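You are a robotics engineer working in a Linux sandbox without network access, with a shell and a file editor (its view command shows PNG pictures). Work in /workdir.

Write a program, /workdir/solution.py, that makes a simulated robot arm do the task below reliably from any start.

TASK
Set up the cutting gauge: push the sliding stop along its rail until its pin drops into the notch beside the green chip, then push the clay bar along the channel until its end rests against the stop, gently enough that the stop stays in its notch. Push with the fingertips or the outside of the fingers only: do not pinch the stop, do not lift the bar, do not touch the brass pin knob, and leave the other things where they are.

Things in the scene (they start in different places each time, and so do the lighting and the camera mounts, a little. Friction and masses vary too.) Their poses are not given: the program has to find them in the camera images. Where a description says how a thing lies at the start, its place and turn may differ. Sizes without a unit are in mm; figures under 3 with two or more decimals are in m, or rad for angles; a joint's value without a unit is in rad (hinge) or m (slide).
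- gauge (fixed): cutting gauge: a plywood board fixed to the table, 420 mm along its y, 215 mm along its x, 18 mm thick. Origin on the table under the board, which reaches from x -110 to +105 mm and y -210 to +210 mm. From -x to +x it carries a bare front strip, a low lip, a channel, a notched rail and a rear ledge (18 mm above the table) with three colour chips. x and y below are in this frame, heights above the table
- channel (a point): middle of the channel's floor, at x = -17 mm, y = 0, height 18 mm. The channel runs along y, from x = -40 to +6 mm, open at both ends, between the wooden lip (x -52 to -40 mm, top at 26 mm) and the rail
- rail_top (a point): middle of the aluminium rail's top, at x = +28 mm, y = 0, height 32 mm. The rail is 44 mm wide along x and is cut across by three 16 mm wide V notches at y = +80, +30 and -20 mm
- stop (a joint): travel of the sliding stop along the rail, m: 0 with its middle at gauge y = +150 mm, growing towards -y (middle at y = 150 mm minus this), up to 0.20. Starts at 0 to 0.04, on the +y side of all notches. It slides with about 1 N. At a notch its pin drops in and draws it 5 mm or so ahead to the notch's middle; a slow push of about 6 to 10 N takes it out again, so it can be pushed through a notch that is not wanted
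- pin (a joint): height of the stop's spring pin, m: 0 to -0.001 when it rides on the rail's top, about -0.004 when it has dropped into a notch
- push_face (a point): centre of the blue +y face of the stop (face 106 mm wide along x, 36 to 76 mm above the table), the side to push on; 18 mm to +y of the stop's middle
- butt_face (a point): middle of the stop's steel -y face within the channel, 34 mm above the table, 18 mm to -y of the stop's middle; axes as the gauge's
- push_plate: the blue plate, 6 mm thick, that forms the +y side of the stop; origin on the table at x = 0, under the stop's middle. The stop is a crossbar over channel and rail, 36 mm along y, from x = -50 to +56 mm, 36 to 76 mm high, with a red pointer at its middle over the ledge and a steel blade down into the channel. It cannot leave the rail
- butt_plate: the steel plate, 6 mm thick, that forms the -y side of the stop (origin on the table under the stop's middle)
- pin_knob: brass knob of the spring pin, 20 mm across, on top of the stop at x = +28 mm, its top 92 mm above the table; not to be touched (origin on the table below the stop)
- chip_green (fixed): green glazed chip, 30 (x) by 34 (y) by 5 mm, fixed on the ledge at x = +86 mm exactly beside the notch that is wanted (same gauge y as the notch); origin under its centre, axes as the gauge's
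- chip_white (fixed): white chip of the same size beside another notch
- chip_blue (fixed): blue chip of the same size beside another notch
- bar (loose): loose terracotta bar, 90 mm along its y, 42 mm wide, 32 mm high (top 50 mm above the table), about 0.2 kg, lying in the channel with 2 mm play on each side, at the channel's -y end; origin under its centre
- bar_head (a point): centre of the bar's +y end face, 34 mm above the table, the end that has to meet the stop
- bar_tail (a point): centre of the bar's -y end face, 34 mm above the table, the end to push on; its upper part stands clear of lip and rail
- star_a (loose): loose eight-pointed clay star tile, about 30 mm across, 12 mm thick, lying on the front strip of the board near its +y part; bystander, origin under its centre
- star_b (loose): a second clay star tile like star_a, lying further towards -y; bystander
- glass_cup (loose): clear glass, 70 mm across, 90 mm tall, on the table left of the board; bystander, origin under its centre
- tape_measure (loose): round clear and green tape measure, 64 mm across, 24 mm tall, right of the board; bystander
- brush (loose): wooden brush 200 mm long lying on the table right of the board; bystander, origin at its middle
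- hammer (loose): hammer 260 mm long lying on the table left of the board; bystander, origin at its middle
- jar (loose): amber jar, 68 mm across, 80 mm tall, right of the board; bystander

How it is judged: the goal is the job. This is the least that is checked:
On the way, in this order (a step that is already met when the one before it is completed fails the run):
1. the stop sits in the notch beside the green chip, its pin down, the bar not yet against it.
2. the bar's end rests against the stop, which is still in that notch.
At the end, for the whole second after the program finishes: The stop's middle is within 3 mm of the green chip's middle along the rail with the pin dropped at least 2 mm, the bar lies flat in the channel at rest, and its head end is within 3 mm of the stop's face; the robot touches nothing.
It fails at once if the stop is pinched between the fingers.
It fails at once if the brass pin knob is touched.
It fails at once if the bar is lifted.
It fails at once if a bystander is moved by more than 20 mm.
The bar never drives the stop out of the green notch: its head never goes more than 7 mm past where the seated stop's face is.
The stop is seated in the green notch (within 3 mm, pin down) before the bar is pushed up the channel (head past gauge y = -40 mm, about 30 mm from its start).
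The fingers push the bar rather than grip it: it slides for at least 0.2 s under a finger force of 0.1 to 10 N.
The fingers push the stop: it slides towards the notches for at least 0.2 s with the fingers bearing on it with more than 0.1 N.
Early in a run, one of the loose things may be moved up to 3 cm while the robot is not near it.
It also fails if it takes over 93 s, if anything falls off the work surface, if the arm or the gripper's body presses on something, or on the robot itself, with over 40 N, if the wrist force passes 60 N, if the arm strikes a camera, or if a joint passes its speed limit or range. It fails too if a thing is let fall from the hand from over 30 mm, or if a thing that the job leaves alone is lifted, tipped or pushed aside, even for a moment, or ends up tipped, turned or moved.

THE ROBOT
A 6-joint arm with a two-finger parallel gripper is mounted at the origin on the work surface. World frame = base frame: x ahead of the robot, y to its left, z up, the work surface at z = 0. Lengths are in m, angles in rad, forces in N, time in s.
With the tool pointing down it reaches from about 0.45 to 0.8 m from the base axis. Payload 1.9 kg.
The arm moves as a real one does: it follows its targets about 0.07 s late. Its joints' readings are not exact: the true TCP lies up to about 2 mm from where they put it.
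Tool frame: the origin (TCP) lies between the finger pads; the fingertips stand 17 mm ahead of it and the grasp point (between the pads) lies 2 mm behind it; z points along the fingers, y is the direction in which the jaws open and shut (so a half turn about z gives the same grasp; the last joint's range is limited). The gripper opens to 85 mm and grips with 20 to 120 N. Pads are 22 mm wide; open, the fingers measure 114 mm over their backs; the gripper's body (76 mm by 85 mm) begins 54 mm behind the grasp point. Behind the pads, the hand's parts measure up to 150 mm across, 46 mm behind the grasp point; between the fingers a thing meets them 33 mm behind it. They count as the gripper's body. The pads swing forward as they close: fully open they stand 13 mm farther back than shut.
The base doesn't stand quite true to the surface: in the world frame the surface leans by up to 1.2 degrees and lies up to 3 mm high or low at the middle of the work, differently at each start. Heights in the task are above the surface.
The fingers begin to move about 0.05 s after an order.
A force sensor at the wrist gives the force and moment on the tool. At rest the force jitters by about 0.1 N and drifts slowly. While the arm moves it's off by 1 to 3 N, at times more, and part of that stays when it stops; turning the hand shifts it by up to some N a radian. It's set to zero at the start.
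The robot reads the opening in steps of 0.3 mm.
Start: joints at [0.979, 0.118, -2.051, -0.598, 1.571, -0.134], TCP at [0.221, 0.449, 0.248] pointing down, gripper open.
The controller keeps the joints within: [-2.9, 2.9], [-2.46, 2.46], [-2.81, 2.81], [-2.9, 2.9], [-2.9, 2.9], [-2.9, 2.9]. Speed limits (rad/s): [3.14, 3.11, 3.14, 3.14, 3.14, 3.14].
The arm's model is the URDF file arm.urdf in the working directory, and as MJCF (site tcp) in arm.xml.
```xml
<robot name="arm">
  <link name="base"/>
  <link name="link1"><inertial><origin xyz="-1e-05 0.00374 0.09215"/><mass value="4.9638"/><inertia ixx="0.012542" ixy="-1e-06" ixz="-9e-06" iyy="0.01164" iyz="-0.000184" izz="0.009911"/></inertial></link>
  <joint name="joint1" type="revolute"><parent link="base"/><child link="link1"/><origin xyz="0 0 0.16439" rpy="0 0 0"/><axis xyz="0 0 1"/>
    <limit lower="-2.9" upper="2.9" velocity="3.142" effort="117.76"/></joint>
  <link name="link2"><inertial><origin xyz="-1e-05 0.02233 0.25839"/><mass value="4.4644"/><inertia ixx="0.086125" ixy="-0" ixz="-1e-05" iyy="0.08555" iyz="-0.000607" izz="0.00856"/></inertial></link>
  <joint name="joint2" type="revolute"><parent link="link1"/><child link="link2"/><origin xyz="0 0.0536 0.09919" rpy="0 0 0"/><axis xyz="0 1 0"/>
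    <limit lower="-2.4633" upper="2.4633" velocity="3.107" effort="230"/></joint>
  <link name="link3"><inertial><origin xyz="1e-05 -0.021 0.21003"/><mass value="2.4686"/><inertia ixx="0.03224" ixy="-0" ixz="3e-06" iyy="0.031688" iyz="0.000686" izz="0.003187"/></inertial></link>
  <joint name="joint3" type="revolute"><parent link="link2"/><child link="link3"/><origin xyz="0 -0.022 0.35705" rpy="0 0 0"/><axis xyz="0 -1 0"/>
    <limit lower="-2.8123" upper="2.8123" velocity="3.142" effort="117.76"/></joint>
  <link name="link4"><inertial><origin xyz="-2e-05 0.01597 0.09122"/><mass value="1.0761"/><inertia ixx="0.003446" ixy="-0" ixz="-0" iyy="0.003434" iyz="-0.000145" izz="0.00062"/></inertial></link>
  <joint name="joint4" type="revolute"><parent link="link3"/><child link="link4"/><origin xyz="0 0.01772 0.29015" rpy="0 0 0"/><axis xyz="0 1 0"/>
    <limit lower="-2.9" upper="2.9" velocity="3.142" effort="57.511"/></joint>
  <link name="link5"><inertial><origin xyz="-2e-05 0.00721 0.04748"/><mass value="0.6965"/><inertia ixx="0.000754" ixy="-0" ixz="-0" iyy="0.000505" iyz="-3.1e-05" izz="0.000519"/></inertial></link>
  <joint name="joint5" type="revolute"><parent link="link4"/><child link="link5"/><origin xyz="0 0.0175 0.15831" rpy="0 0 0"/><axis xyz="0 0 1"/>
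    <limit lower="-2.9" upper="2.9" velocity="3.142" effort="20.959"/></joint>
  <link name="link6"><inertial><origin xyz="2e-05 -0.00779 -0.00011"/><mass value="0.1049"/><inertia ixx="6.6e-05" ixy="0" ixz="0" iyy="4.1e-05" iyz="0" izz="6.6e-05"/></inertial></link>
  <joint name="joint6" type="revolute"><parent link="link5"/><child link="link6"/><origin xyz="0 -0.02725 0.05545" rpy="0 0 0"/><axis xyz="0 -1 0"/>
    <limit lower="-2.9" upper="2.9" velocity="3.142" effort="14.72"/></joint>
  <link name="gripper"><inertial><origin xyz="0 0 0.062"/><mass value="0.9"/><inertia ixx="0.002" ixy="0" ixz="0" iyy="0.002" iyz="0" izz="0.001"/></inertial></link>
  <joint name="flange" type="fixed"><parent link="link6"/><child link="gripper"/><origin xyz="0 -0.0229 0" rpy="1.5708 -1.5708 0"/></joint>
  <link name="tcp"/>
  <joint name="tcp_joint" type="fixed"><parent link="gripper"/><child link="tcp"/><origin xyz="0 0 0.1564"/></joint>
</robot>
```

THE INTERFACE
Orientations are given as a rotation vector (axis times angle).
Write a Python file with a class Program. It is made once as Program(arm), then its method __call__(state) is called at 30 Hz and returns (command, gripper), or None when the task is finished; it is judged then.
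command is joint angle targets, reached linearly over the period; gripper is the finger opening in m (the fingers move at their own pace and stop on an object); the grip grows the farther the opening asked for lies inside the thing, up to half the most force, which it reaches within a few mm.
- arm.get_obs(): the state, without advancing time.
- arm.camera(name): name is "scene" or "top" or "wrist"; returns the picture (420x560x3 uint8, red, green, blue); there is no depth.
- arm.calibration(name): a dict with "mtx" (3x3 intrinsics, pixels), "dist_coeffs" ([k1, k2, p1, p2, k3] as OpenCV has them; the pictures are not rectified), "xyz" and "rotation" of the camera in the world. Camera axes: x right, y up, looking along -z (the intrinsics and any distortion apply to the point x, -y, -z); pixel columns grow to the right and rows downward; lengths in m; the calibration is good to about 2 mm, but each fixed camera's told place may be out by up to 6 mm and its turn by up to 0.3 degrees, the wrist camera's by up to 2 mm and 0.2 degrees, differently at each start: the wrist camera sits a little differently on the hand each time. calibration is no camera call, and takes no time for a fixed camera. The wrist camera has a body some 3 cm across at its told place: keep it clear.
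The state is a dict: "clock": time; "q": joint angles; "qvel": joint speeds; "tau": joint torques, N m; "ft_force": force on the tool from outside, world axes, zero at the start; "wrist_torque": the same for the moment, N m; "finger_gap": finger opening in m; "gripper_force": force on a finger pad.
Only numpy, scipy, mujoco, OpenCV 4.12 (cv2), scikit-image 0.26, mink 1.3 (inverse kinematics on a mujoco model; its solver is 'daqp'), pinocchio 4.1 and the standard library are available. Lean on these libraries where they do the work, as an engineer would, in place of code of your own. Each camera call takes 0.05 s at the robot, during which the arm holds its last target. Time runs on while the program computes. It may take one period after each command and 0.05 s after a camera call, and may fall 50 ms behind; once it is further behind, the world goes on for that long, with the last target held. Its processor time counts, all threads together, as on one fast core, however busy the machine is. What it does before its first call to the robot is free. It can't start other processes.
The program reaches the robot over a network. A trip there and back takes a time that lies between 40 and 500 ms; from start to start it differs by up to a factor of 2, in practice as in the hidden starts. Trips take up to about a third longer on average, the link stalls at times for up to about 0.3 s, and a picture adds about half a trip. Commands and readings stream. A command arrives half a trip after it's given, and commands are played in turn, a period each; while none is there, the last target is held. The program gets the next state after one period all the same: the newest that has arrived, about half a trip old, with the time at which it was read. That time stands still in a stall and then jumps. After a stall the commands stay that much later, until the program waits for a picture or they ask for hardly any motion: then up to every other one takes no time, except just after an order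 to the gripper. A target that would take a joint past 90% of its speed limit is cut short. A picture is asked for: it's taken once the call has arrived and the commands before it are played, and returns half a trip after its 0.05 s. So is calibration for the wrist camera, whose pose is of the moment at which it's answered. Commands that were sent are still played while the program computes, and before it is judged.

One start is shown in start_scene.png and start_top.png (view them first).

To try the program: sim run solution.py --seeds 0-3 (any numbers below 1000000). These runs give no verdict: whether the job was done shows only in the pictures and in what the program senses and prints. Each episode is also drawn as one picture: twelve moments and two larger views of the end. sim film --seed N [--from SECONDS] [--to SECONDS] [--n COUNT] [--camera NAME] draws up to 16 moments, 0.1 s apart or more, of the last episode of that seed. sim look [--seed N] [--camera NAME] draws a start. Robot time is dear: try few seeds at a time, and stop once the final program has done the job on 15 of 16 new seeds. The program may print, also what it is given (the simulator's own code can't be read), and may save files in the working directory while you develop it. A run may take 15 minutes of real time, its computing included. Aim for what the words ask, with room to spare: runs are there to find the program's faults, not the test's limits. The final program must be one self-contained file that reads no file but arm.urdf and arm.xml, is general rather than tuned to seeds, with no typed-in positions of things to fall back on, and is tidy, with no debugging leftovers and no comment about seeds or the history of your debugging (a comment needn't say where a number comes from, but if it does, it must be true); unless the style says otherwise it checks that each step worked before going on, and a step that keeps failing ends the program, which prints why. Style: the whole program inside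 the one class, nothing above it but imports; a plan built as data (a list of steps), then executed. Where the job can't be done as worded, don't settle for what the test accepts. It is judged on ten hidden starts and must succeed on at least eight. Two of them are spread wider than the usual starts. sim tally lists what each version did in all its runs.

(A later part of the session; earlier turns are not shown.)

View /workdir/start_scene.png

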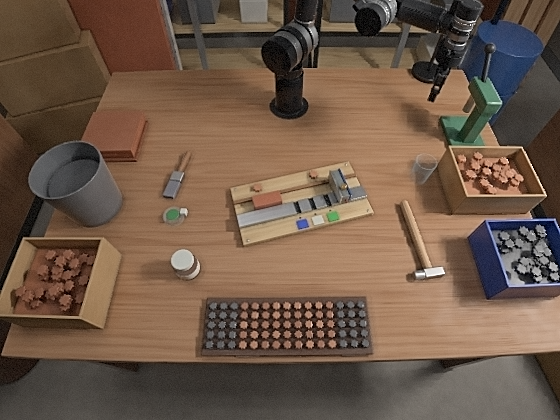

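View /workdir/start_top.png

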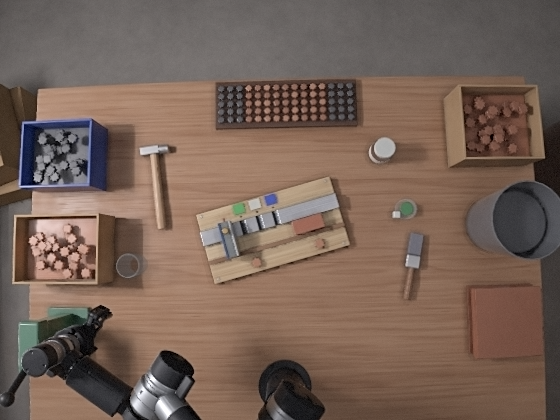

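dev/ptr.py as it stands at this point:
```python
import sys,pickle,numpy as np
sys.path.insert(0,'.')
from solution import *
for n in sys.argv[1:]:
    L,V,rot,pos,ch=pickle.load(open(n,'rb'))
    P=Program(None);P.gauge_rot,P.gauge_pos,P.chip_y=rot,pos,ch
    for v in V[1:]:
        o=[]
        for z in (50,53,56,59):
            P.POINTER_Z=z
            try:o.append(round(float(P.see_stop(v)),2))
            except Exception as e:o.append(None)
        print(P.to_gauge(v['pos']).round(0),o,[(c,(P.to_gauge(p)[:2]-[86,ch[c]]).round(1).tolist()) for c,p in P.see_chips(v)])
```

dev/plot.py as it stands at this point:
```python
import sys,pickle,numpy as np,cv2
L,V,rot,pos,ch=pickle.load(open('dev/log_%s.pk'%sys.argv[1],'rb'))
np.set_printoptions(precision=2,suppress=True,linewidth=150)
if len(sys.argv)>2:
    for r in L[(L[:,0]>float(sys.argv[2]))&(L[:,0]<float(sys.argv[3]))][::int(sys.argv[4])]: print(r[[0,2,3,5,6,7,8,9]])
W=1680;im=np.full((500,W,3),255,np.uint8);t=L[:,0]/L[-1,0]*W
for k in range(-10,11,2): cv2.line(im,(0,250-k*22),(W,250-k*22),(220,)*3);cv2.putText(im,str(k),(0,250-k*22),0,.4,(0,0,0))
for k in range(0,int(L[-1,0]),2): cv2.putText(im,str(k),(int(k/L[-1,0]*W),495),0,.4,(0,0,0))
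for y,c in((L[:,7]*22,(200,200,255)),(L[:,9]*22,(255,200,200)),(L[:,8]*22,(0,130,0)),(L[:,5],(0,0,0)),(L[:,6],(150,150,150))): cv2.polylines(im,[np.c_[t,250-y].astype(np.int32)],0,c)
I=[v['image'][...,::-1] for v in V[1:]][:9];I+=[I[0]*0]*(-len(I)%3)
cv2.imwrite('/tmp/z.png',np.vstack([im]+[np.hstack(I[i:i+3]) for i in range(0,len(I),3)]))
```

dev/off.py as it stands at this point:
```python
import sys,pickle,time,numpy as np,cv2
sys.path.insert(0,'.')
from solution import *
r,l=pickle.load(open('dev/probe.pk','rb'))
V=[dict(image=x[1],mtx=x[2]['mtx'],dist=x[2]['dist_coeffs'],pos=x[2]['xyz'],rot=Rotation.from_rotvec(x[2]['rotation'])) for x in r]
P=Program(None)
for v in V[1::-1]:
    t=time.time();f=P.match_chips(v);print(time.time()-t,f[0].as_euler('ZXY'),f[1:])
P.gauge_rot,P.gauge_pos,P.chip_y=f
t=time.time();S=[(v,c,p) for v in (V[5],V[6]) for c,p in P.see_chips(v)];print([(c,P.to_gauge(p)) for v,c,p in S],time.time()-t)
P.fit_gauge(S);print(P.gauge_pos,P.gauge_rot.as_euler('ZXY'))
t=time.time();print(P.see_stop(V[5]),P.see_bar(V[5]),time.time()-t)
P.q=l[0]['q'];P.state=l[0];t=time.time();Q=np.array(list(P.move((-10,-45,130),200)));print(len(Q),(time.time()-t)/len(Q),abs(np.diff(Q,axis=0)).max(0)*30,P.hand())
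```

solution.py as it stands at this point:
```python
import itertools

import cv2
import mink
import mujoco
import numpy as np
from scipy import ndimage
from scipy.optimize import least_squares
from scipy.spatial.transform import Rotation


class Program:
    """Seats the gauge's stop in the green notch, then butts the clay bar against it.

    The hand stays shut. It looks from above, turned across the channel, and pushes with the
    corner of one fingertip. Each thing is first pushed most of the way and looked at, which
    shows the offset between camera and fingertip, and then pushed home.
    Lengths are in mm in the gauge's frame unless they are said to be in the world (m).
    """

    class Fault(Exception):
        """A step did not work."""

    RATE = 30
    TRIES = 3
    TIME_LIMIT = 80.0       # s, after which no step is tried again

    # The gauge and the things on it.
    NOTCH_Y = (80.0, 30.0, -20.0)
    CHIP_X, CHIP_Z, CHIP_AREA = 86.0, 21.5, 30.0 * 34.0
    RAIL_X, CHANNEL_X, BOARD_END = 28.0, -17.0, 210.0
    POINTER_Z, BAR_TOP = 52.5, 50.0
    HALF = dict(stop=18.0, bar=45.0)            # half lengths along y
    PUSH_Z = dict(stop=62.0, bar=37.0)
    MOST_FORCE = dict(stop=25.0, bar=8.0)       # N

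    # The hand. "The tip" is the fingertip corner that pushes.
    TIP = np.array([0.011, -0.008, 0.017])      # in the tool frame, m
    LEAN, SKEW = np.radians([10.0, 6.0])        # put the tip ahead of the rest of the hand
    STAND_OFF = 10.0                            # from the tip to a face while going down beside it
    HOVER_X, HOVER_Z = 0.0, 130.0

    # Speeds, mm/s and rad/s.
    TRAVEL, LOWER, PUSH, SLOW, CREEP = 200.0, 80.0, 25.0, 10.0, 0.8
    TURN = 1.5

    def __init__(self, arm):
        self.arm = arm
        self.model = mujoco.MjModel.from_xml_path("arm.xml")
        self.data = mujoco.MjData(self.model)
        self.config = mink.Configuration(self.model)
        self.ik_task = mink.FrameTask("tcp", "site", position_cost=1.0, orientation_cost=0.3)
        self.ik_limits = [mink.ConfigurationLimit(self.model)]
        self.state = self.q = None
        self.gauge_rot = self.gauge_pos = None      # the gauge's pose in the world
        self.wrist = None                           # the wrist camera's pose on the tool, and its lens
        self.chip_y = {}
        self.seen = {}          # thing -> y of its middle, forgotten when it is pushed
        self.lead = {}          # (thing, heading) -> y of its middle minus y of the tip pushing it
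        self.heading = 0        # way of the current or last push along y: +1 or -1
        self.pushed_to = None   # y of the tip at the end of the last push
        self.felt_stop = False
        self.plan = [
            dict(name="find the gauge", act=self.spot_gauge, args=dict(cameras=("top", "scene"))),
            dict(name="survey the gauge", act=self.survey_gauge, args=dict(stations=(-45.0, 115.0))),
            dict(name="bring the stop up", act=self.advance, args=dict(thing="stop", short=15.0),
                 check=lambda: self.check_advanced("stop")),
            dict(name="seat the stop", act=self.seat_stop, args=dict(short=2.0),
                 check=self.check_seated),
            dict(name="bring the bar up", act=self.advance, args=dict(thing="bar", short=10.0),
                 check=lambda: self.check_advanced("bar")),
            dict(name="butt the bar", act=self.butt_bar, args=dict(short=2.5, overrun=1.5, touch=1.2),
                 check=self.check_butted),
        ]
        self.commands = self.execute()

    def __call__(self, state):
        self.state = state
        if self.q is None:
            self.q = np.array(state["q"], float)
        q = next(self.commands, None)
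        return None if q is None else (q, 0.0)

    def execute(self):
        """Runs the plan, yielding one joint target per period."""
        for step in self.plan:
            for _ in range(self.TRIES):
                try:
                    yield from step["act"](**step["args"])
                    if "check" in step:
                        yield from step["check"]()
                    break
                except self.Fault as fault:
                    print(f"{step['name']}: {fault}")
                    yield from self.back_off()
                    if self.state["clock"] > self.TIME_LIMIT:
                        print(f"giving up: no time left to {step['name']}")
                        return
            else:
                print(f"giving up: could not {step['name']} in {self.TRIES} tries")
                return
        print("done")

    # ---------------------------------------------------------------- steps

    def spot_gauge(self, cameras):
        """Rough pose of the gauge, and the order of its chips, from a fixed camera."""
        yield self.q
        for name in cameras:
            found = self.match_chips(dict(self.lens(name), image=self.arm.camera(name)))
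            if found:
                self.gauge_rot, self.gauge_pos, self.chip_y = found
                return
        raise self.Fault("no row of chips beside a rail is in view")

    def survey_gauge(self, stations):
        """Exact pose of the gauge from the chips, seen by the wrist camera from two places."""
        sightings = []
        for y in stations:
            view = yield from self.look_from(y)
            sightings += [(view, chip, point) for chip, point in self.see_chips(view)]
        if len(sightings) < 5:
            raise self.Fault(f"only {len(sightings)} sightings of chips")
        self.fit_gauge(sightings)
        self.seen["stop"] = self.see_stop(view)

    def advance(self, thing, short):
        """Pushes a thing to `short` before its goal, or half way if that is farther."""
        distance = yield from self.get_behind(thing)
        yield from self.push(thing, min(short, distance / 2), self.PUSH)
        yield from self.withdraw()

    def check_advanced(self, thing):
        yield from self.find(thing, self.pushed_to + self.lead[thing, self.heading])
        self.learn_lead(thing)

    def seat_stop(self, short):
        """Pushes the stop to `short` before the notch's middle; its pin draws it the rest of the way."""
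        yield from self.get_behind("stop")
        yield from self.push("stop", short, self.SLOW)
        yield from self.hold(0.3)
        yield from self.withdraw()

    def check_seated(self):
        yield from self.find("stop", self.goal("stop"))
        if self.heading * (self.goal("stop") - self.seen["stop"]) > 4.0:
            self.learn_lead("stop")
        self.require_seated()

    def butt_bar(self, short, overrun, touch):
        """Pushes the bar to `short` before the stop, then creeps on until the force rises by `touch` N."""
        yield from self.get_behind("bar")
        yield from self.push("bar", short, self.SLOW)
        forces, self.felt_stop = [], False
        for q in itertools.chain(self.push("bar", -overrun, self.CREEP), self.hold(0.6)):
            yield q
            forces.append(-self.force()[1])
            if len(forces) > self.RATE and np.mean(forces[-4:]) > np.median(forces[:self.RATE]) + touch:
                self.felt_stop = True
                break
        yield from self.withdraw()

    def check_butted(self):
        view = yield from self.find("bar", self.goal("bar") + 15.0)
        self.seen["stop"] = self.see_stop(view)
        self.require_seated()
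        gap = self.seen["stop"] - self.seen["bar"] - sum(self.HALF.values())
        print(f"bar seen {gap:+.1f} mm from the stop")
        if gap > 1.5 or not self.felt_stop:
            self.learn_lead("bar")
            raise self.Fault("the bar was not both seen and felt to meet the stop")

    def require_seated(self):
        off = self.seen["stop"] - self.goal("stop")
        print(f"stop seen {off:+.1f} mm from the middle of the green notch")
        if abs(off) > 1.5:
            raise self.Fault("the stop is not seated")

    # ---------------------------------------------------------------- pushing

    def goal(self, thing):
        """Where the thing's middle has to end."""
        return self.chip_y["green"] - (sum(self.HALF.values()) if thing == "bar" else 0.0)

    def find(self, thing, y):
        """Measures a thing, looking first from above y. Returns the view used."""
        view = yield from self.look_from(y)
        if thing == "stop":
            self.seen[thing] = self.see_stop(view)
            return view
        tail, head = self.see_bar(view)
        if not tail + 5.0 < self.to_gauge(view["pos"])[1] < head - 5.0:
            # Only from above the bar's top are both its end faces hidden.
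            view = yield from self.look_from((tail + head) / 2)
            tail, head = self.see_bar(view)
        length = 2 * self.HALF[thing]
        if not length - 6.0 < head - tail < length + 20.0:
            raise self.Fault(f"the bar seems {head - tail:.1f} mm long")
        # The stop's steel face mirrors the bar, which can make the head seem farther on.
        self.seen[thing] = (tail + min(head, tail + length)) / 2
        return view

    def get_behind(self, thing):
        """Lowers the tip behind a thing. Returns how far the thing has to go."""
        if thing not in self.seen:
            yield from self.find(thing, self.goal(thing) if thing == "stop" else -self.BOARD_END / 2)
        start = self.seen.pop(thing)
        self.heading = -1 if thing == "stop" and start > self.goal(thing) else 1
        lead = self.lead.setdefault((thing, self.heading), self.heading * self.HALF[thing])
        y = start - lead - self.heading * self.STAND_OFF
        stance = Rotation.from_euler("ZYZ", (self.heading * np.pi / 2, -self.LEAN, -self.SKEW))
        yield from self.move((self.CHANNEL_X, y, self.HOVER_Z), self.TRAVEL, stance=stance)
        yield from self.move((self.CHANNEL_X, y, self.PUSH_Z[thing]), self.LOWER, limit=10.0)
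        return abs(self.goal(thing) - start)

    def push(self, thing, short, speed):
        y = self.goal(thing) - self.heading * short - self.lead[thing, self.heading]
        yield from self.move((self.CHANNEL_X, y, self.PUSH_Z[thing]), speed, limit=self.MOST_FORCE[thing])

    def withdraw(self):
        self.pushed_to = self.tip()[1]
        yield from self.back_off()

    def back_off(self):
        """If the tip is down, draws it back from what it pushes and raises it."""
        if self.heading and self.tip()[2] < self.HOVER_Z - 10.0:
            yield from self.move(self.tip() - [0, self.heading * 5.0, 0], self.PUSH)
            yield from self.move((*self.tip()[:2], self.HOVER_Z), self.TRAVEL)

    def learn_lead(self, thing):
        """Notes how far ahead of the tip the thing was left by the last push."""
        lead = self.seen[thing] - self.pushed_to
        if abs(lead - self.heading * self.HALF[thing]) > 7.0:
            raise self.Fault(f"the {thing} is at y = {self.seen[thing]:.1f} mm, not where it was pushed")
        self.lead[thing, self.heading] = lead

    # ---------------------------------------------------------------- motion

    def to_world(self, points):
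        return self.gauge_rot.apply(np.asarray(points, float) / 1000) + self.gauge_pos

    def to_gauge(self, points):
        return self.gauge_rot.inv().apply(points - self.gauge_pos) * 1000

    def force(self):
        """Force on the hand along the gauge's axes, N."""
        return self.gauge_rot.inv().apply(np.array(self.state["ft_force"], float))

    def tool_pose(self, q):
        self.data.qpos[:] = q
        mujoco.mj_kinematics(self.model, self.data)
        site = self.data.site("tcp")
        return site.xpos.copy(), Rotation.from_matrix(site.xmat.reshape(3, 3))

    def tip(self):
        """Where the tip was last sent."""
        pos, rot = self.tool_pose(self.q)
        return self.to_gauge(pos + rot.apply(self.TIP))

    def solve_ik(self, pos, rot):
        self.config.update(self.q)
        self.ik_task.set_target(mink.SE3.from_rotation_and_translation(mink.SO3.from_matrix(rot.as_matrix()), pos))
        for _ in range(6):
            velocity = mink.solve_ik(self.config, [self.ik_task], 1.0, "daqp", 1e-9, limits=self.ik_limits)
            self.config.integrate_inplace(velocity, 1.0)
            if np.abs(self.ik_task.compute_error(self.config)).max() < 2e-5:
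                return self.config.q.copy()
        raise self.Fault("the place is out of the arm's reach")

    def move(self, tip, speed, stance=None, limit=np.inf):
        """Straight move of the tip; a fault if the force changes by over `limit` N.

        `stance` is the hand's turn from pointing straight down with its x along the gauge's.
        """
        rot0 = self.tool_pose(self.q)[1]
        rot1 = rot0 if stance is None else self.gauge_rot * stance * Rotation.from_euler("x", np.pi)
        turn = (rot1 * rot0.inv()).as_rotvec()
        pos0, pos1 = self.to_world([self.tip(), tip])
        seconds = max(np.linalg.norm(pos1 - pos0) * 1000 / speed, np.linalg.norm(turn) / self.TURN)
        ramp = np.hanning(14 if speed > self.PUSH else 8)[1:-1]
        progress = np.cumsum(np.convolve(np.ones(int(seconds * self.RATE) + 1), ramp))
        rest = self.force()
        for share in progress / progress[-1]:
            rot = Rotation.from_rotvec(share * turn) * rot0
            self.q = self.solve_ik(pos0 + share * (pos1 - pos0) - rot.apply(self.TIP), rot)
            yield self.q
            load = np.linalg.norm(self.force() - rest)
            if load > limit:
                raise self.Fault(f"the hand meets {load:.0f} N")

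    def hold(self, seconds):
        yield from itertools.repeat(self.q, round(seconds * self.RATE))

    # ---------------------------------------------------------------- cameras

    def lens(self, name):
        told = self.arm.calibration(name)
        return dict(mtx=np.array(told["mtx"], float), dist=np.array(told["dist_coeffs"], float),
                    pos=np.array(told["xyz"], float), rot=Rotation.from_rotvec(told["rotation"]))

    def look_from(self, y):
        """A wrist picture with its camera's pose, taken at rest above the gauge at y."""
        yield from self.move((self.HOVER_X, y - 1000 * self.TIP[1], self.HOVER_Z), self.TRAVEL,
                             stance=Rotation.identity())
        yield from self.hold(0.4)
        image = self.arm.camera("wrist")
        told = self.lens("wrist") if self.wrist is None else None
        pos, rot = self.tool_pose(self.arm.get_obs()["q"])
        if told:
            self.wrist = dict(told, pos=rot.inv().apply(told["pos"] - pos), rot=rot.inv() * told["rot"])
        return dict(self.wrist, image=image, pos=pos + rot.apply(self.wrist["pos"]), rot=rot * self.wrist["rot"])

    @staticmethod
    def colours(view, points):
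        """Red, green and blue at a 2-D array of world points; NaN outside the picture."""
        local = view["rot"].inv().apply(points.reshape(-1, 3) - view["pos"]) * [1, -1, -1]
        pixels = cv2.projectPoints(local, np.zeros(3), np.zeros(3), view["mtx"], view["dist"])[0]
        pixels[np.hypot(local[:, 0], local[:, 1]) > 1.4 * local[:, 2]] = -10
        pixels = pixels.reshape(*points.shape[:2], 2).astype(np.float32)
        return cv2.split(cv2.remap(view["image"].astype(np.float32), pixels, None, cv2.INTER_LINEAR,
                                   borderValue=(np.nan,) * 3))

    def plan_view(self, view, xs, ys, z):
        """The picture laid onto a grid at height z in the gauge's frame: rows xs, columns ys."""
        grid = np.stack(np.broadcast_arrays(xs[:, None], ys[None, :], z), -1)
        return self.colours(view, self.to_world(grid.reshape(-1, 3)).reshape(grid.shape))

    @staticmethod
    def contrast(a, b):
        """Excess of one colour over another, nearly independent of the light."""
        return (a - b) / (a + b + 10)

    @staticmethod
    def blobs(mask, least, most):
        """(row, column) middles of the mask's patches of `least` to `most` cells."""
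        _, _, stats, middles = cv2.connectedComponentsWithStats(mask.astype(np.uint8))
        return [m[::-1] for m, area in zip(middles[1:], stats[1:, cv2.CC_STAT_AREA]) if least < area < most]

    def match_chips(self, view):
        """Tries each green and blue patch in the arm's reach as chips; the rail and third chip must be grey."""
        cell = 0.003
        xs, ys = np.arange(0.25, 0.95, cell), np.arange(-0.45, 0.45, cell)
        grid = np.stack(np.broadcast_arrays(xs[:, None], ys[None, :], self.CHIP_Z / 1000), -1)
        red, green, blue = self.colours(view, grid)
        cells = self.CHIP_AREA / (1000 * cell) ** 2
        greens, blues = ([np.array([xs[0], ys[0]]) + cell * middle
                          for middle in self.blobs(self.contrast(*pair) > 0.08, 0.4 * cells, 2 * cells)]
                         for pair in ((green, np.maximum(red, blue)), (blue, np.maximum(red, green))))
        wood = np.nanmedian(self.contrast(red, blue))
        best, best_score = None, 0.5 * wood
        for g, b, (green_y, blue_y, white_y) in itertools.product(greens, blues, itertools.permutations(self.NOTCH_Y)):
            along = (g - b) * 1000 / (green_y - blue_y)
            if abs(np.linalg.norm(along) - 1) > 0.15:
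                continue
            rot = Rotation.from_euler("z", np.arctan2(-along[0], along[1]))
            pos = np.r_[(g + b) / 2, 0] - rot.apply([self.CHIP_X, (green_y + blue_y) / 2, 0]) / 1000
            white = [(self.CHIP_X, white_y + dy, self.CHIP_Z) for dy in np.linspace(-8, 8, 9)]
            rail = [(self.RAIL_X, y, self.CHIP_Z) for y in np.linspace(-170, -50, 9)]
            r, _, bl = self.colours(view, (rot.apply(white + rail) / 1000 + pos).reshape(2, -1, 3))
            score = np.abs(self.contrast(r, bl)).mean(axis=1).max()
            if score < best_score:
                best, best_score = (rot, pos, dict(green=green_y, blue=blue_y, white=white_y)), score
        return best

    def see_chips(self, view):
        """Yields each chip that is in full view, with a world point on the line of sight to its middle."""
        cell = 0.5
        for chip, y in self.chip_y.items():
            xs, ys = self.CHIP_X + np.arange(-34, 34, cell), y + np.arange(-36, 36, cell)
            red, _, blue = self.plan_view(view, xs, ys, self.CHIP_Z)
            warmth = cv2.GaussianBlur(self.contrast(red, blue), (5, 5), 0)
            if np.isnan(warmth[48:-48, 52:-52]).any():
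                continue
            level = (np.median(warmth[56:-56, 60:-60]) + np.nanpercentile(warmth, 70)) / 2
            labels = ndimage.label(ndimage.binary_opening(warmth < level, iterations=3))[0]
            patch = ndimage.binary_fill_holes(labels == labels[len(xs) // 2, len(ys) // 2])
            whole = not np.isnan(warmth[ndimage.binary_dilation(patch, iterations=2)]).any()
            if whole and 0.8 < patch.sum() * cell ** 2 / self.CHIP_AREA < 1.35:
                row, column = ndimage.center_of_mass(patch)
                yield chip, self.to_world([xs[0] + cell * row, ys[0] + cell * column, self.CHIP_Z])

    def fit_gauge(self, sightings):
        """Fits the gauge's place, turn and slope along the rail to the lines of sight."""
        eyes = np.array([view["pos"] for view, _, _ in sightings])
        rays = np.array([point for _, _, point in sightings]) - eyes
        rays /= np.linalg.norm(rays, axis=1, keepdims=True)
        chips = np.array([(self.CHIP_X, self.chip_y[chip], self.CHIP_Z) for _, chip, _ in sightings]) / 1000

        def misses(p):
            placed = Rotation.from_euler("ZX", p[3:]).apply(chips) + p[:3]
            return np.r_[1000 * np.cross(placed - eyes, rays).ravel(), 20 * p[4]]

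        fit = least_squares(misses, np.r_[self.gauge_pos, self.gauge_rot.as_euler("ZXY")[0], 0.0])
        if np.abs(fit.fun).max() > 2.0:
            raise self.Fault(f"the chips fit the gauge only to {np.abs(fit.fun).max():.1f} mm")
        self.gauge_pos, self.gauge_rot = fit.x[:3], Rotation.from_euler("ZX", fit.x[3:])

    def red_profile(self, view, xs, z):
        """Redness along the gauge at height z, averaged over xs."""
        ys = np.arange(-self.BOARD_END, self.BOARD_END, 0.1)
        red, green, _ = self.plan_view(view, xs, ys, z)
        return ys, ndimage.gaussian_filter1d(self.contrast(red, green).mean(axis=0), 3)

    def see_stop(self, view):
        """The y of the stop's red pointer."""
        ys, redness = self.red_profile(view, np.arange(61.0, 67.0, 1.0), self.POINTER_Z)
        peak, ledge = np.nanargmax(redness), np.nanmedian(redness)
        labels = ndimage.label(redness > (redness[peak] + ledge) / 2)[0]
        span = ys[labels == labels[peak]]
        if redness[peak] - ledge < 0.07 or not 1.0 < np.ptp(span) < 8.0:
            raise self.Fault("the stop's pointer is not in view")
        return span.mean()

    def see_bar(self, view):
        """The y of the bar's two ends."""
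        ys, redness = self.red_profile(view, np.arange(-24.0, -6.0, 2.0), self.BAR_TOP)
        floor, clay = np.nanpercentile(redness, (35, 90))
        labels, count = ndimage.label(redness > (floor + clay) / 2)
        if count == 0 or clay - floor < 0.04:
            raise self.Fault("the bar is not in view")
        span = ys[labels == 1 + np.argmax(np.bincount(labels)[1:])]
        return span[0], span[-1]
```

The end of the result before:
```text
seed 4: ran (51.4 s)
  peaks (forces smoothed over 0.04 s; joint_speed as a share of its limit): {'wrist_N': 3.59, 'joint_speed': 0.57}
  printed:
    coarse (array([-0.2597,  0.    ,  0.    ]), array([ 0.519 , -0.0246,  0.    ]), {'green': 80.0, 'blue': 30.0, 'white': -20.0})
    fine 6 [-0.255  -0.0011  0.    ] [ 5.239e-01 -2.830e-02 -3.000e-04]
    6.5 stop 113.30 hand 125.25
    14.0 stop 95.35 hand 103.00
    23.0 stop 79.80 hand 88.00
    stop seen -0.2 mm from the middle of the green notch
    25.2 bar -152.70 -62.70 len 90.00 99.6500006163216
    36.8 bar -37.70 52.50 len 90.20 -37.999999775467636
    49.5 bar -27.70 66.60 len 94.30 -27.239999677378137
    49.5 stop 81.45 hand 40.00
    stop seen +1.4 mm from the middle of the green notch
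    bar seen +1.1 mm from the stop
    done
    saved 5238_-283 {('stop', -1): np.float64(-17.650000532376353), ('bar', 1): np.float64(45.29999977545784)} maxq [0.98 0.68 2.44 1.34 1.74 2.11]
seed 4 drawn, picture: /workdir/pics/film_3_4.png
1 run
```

```bash
cd /workdir; python dev/ptr.py dev/log_5238_-283.pk; python dev/plot.py 5238_-283 41 47.5 4
```

View /tmp/z.png

```text
[ 59. -46. 272.] [114.65, 112.5, 110.35, 108.1] [('green', [0.4, 0.1]), ('blue', [0.3, -0.3]), ('white', [0.2, 0.0])]
[ 59. 115. 272.] [113.3, 113.3, 113.3, 113.3] [('green', [-0.3, 0.0]), ('blue', [-0.3, 0.0]), ('white', [-0.3, 0.0])]
[ 65.  92. 272.] [95.4, 95.35, 95.3, 95.3] [('green', [0.0, -0.3]), ('blue', [-0.0, -0.4]), ('white', [0.1, -0.5])]
[ 65.  77. 272.] [79.85, 79.8, 79.75, 79.75] [('green', [0.1, -0.3]), ('blue', [0.1, -0.5]), ('white', [-0.2, -0.6])]
[  65. -109.  272.] [None, None, None, None] [('blue', [0.9, -0.0]), ('white', [0.7, 0.5])]
[ 65.   4. 272.] [82.35, 81.3, 80.25, 79.15] [('green', [0.5, 1.1]), ('blue', [0.3, 0.9]), ('white', [0.5, 0.7])]
[ 65.  29. 272.] [82.05, 81.35, 80.6, 79.9] [('green', [0.3, 1.0]), ('blue', [0.3, 0.8]), ('white', [0.2, 0.7])]
[ 41.01 -39.57  37.   -44.55  36.98  -0.04  -0.08  -0.12]
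[ 41.11 -38.24  37.   -43.02  37.09  -0.14   0.07  -0.28]
[ 41.27 -36.92  37.   -40.91  37.28   0.36  -0.35  -0.01]
[ 41.41 -35.6   37.   -39.48  37.43   0.16  -0.26  -0.  ]
[ 41.52 -34.27  37.   -38.3   37.41   0.1   -0.24  -0.15]
[ 41.67 -32.95  37.   -36.94  37.09  -0.08  -1.35   1.05]
[ 41.81 -31.63  37.   -35.61  36.87   0.05  -1.04   0.92]
[ 41.94 -30.82  37.   -34.23  36.73   0.15  -1.39   0.99]
[ 42.08 -30.78  37.   -32.79  36.63   0.14  -1.35   0.75]
[ 42.19 -30.68  37.   -31.7   36.6    0.07  -1.53   0.9 ]
[ 42.35 -30.57  37.   -30.71  36.73   0.04  -0.93   0.15]
[ 42.42 -30.47  37.   -30.7   36.75  -0.17  -0.8    0.02]
[ 42.6  -30.36  37.   -30.68  36.82  -0.23  -0.84  -0.24]
[ 42.73 -30.25  37.   -30.61  36.87  -0.02  -0.64  -0.4 ]
[ 42.88 -30.15  37.   -30.41  36.99   0.24  -0.65  -0.5 ]
[ 42.95 -30.04  37.   -30.29  37.04   0.05  -0.82  -0.55]
[ 43.15 -29.93  37.   -30.14  37.05   0.18  -0.82  -0.6 ]
[ 43.25 -29.83  37.   -30.08  37.05   0.19  -0.83  -0.78]
[ 43.41 -29.72  37.   -29.98  37.06   0.11  -0.87  -0.68]
[ 43.53 -29.61  37.   -29.88  37.07   0.09  -0.74  -0.65]
[ 43.68 -29.51  37.   -29.76  37.07   0.16  -0.7   -0.7 ]
[ 43.82 -29.4   37.   -29.67  37.08   0.15  -0.69  -0.69]
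[ 43.92 -29.29  37.   -29.59  36.93   0.14  -0.84   0.03]
[ 44.08 -29.19  37.   -29.45  36.95   0.1   -0.63  -0.25]
[ 44.18 -29.08  37.   -29.36  36.99   0.14  -0.9   -0.3 ]
[ 44.34 -28.97  37.   -29.22  36.99   0.02  -0.83  -0.39]
[ 44.47 -28.87  37.   -29.13  36.99   0.17  -0.8   -0.36]
[ 44.61 -28.76  37.   -29.05  36.99   0.16  -0.88  -0.3 ]
[ 44.73 -28.65  37.   -28.93  36.99   0.13  -0.78  -0.39]
[ 44.88 -28.55  37.   -28.81  36.99   0.19  -0.78  -0.46]
[ 45.02 -28.44  37.   -28.69  36.99   0.    -0.89  -0.42]
[ 45.12 -28.33  37.   -28.6   36.99   0.15  -0.81  -0.43]
[ 45.28 -28.23  37.   -28.48  36.99   0.05  -0.91  -0.35]
[ 45.41 -28.12  37.   -28.37  37.     0.11  -0.89  -0.3 ]
[ 45.54 -28.01  37.   -28.27  37.09   0.05  -0.76  -0.58]
[ 45.67 -27.91  37.   -28.16  37.1    0.13  -0.97  -0.59]
[ 45.77 -27.8   37.   -28.09  37.09   0.15  -0.81  -0.65]
[ 45.93 -27.69  37.   -27.96  36.96   0.21  -0.81   0.03]
[ 46.05 -27.59  37.   -27.89  36.96  -0.12  -0.88   0.11]
[ 46.22 -27.48  37.   -27.77  36.98   0.09  -1.27  -0.24]
[ 46.3  -27.37  37.   -27.74  36.98  -0.01  -1.38  -0.29]
[ 46.48 -27.27  37.   -27.63  36.98  -0.08  -2.14  -0.32]
[ 46.57 -27.8   37.   -27.61  36.98  -0.08  -2.37  -0.34]
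[ 46.73 -30.45  37.   -27.52  36.97  -0.25  -3.01  -0.35]
[ 46.88 -32.2   37.   -27.43  37.03  -0.55  -3.58  -0.98]
[ 47.02 -32.24  38.07 -27.43  37.03  -0.47  -3.6   -0.88]
[ 47.12 -32.24  49.45 -28.01  37.05  -0.27  -0.15  -0.04]
[ 47.26 -32.24  73.54 -30.15  37.04   0.05  -0.3   -0.23]
[ 47.41 -32.24 100.05 -31.24  37.35   0.03  -0.22  -0.74]
```

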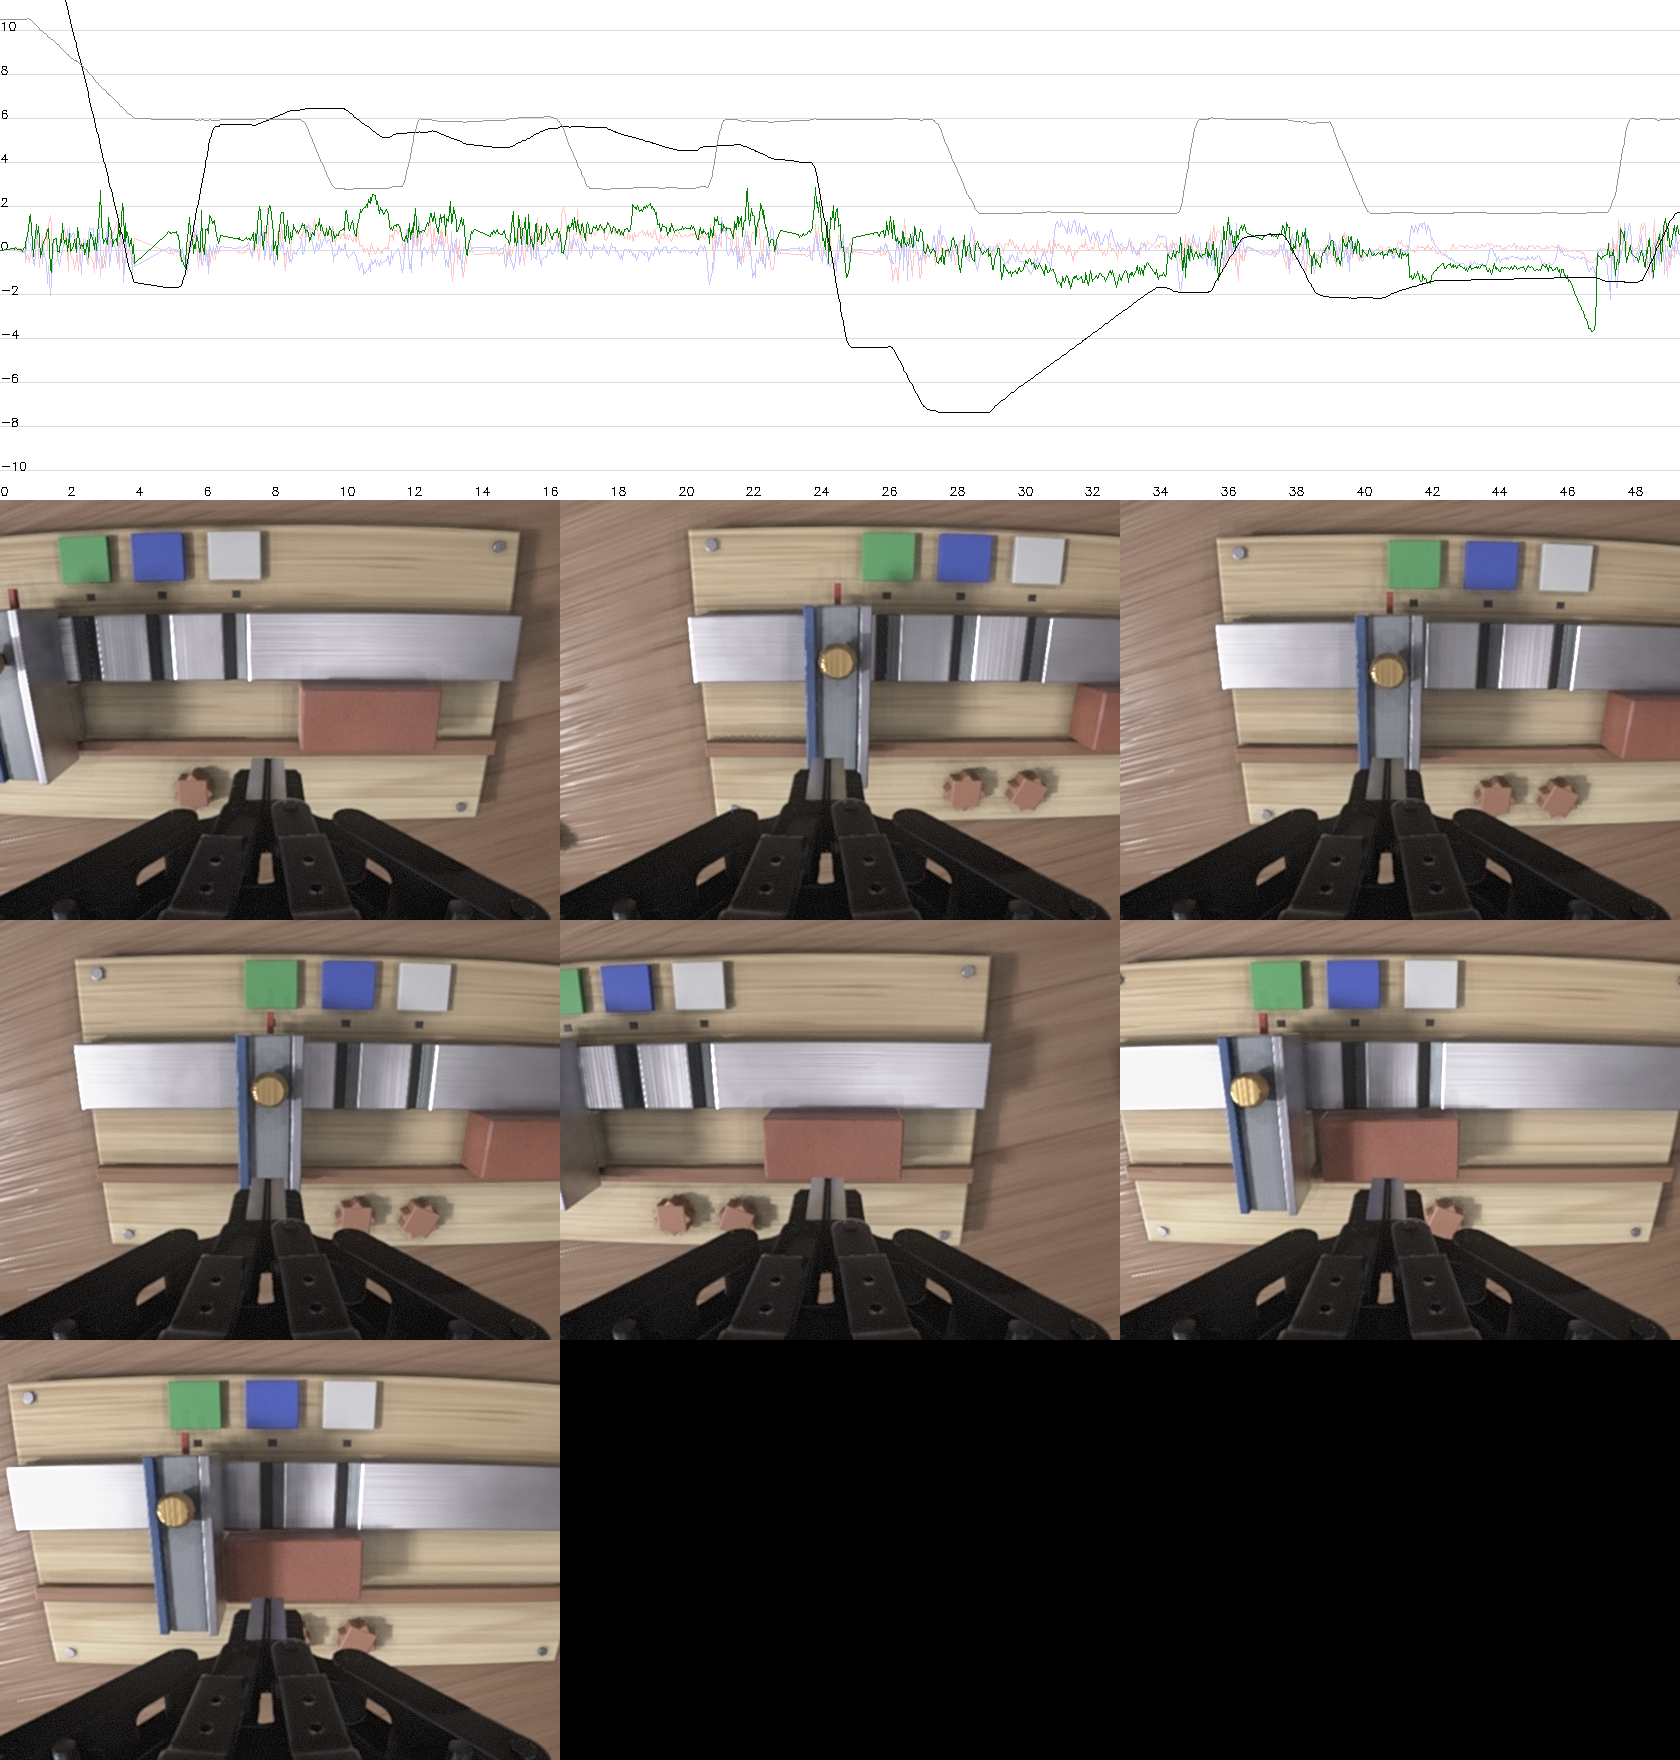

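```bash
cd /workdir; python - <<'E'
s=open('solution.py').read()
s=s.replace("= 52.5, 50.0","= 53.0, 50.0").replace("args=dict(short=2.0)","args=dict(short=2.5)").replace("overrun=1.5","overrun=2.0")
s=s.replace('self.goal("bar") + 15.0)','self.goal("bar") + 5.0)').replace("if gap > 1.5 or","if gap > 2.0 or")
s=s.replace('''        view = yield from self.look_from(y)
        if thing == "stop":''','''        view = self.align((yield from self.look_from(y)))
        if thing == "stop":''')
s=s.replace("view = yield from self.look_from((tail + head) / 2)","view = self.align((yield from self.look_from((tail + head) / 2)))")
s=s.replace('''    def red_profile(''','''    def align(self, view):
        """Shifts a view along the gauge so that its chips lie right: the joint readings are not exact."""
        misses = [self.chip_y[chip] - self.to_gauge(point)[1] for chip, point in self.see_chips(view)]
        shift = np.median(misses) if misses else 0.0
        return dict(view, pos=self.to_world(self.to_gauge(view["pos"]) + [0, shift, 0]))

    def red_profile(''')
open('solution.py','w').write(s)
E
for s in $(seq 20 49); do sim look --seed $s --camera top >/dev/null; done
cat > dev/coarse.py <<'E'
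import sys,pickle,numpy as np,cv2
sys.path.insert(0,'.')
from solution import *
r,l=pickle.load(open('dev/probe.pk','rb'));x=r[0]
P=Program(None);T=[]
for s in range(20,50):
    im=cv2.imread(f'pics/look_{s}.png')
    v=dict(image=im[...,::-1].copy(),mtx=x[2]['mtx'],dist=x[2]['dist_coeffs'],pos=x[2]['xyz'],rot=Rotation.from_rotvec(x[2]['rotation']))
    f=P.match_chips(v)
    t=cv2.resize(im[140:310,160:400],(280,198))
    if f:
        P.gauge_rot,P.gauge_pos,ch=f
        R_,G_,B_=P.colours(v,P.to_world([(86,ch[c],21) for c in('green','blue','white')]+[(28,-100,30),(86,-120,18)])[None])
        print(s,round(np.degrees(f[0].as_euler('ZXY')[0])),f[1].round(2),P.contrast(G_,np.maximum(R_,B_))[0,0].round(2),P.contrast(B_,np.maximum(R_,G_))[0,1].round(2),P.contrast(R_,B_)[0,2:].round(2))
        cv2.putText(t,''.join(c[0] for c in sorted(ch,key=lambda c:-ch[c])),(5,20),0,.7,(255,255,255),2)
    else: print(s,None)
    T.append(t)
cv2.imwrite('/tmp/z.png',np.vstack([np.hstack(T[i:i+6]) for i in range(0,30,6)]))
E
python dev/coarse.py
```

View /tmp/z.png

```text
20 -4 [ 0.54 -0.02  0.  ] 0.21 0.31 [ 0.   -0.01  0.13]
21 -9 [ 0.54 -0.09  0.  ] 0.22 0.3 [ 0.01 -0.01  0.14]
22 5 [0.46 0.15 0.  ] 0.19 0.26 [ 0.01 -0.01  0.14]
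23 17 [0.44 0.09 0.  ] 0.18 0.26 [ 0.02 -0.02  0.12]
24 -4 [ 0.62 -0.04  0.  ] 0.2 0.29 [ 0.01 -0.01  0.15]
25 10 [ 0.46 -0.05  0.  ] 0.21 0.3 [ 0.01 -0.02  0.13]
26 4 [ 0.59 -0.11  0.  ] 0.2 0.3 [ 0.02 -0.01  0.15]
27 -5 [ 0.54 -0.04  0.  ] 0.22 0.29 [ 0.01 -0.01  0.14]
28 -14 [ 0.58 -0.02  0.  ] 0.19 0.28 [ 0.01 -0.02  0.13]
29 12 [0.55 0.   0.  ] 0.15 0.19 [0.01 0.   0.13]
30 6 [ 0.5  -0.09  0.  ] 0.19 0.28 [0.01 0.   0.16]
31 12 [ 0.52 -0.14  0.  ] 0.21 0.3 [ 0.02 -0.    0.14]
32 18 [0.56 0.05 0.  ] 0.21 0.3 [ 0.02 -0.01  0.15]
33 13 [0.52 0.04 0.  ] 0.22 0.3 [ 0.02 -0.01  0.15]
34 6 [ 0.65 -0.03  0.  ] 0.21 0.31 [ 0.02 -0.01  0.12]
35 -11 [ 0.52 -0.02  0.  ] 0.22 0.3 [-0.   -0.01  0.15]
36 6 [0.48 0.04 0.  ] 0.2 0.31 [ 0.01 -0.03  0.13]
37 7 [0.61 0.02 0.  ] 0.21 0.29 [0.01 0.   0.15]
[ WARN:0@0.900] global loadsave.cpp:275 findDecoder imread_('pics/look_38.png'): can't open/read file: check file path/integrity
Traceback (most recent call last):
  File "/workdir/dev/coarse.py", line 8, in <module>
    v=dict(image=im[...,::-1].copy(),mtx=x[2]['mtx'],dist=x[2]['dist_coeffs'],pos=x[2]['xyz'],rot=Rotation.from_rotvec(x[2]['rotation']))
                 ~~^^^^^^^^^^
TypeError: 'NoneType' object is not subscriptable
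```

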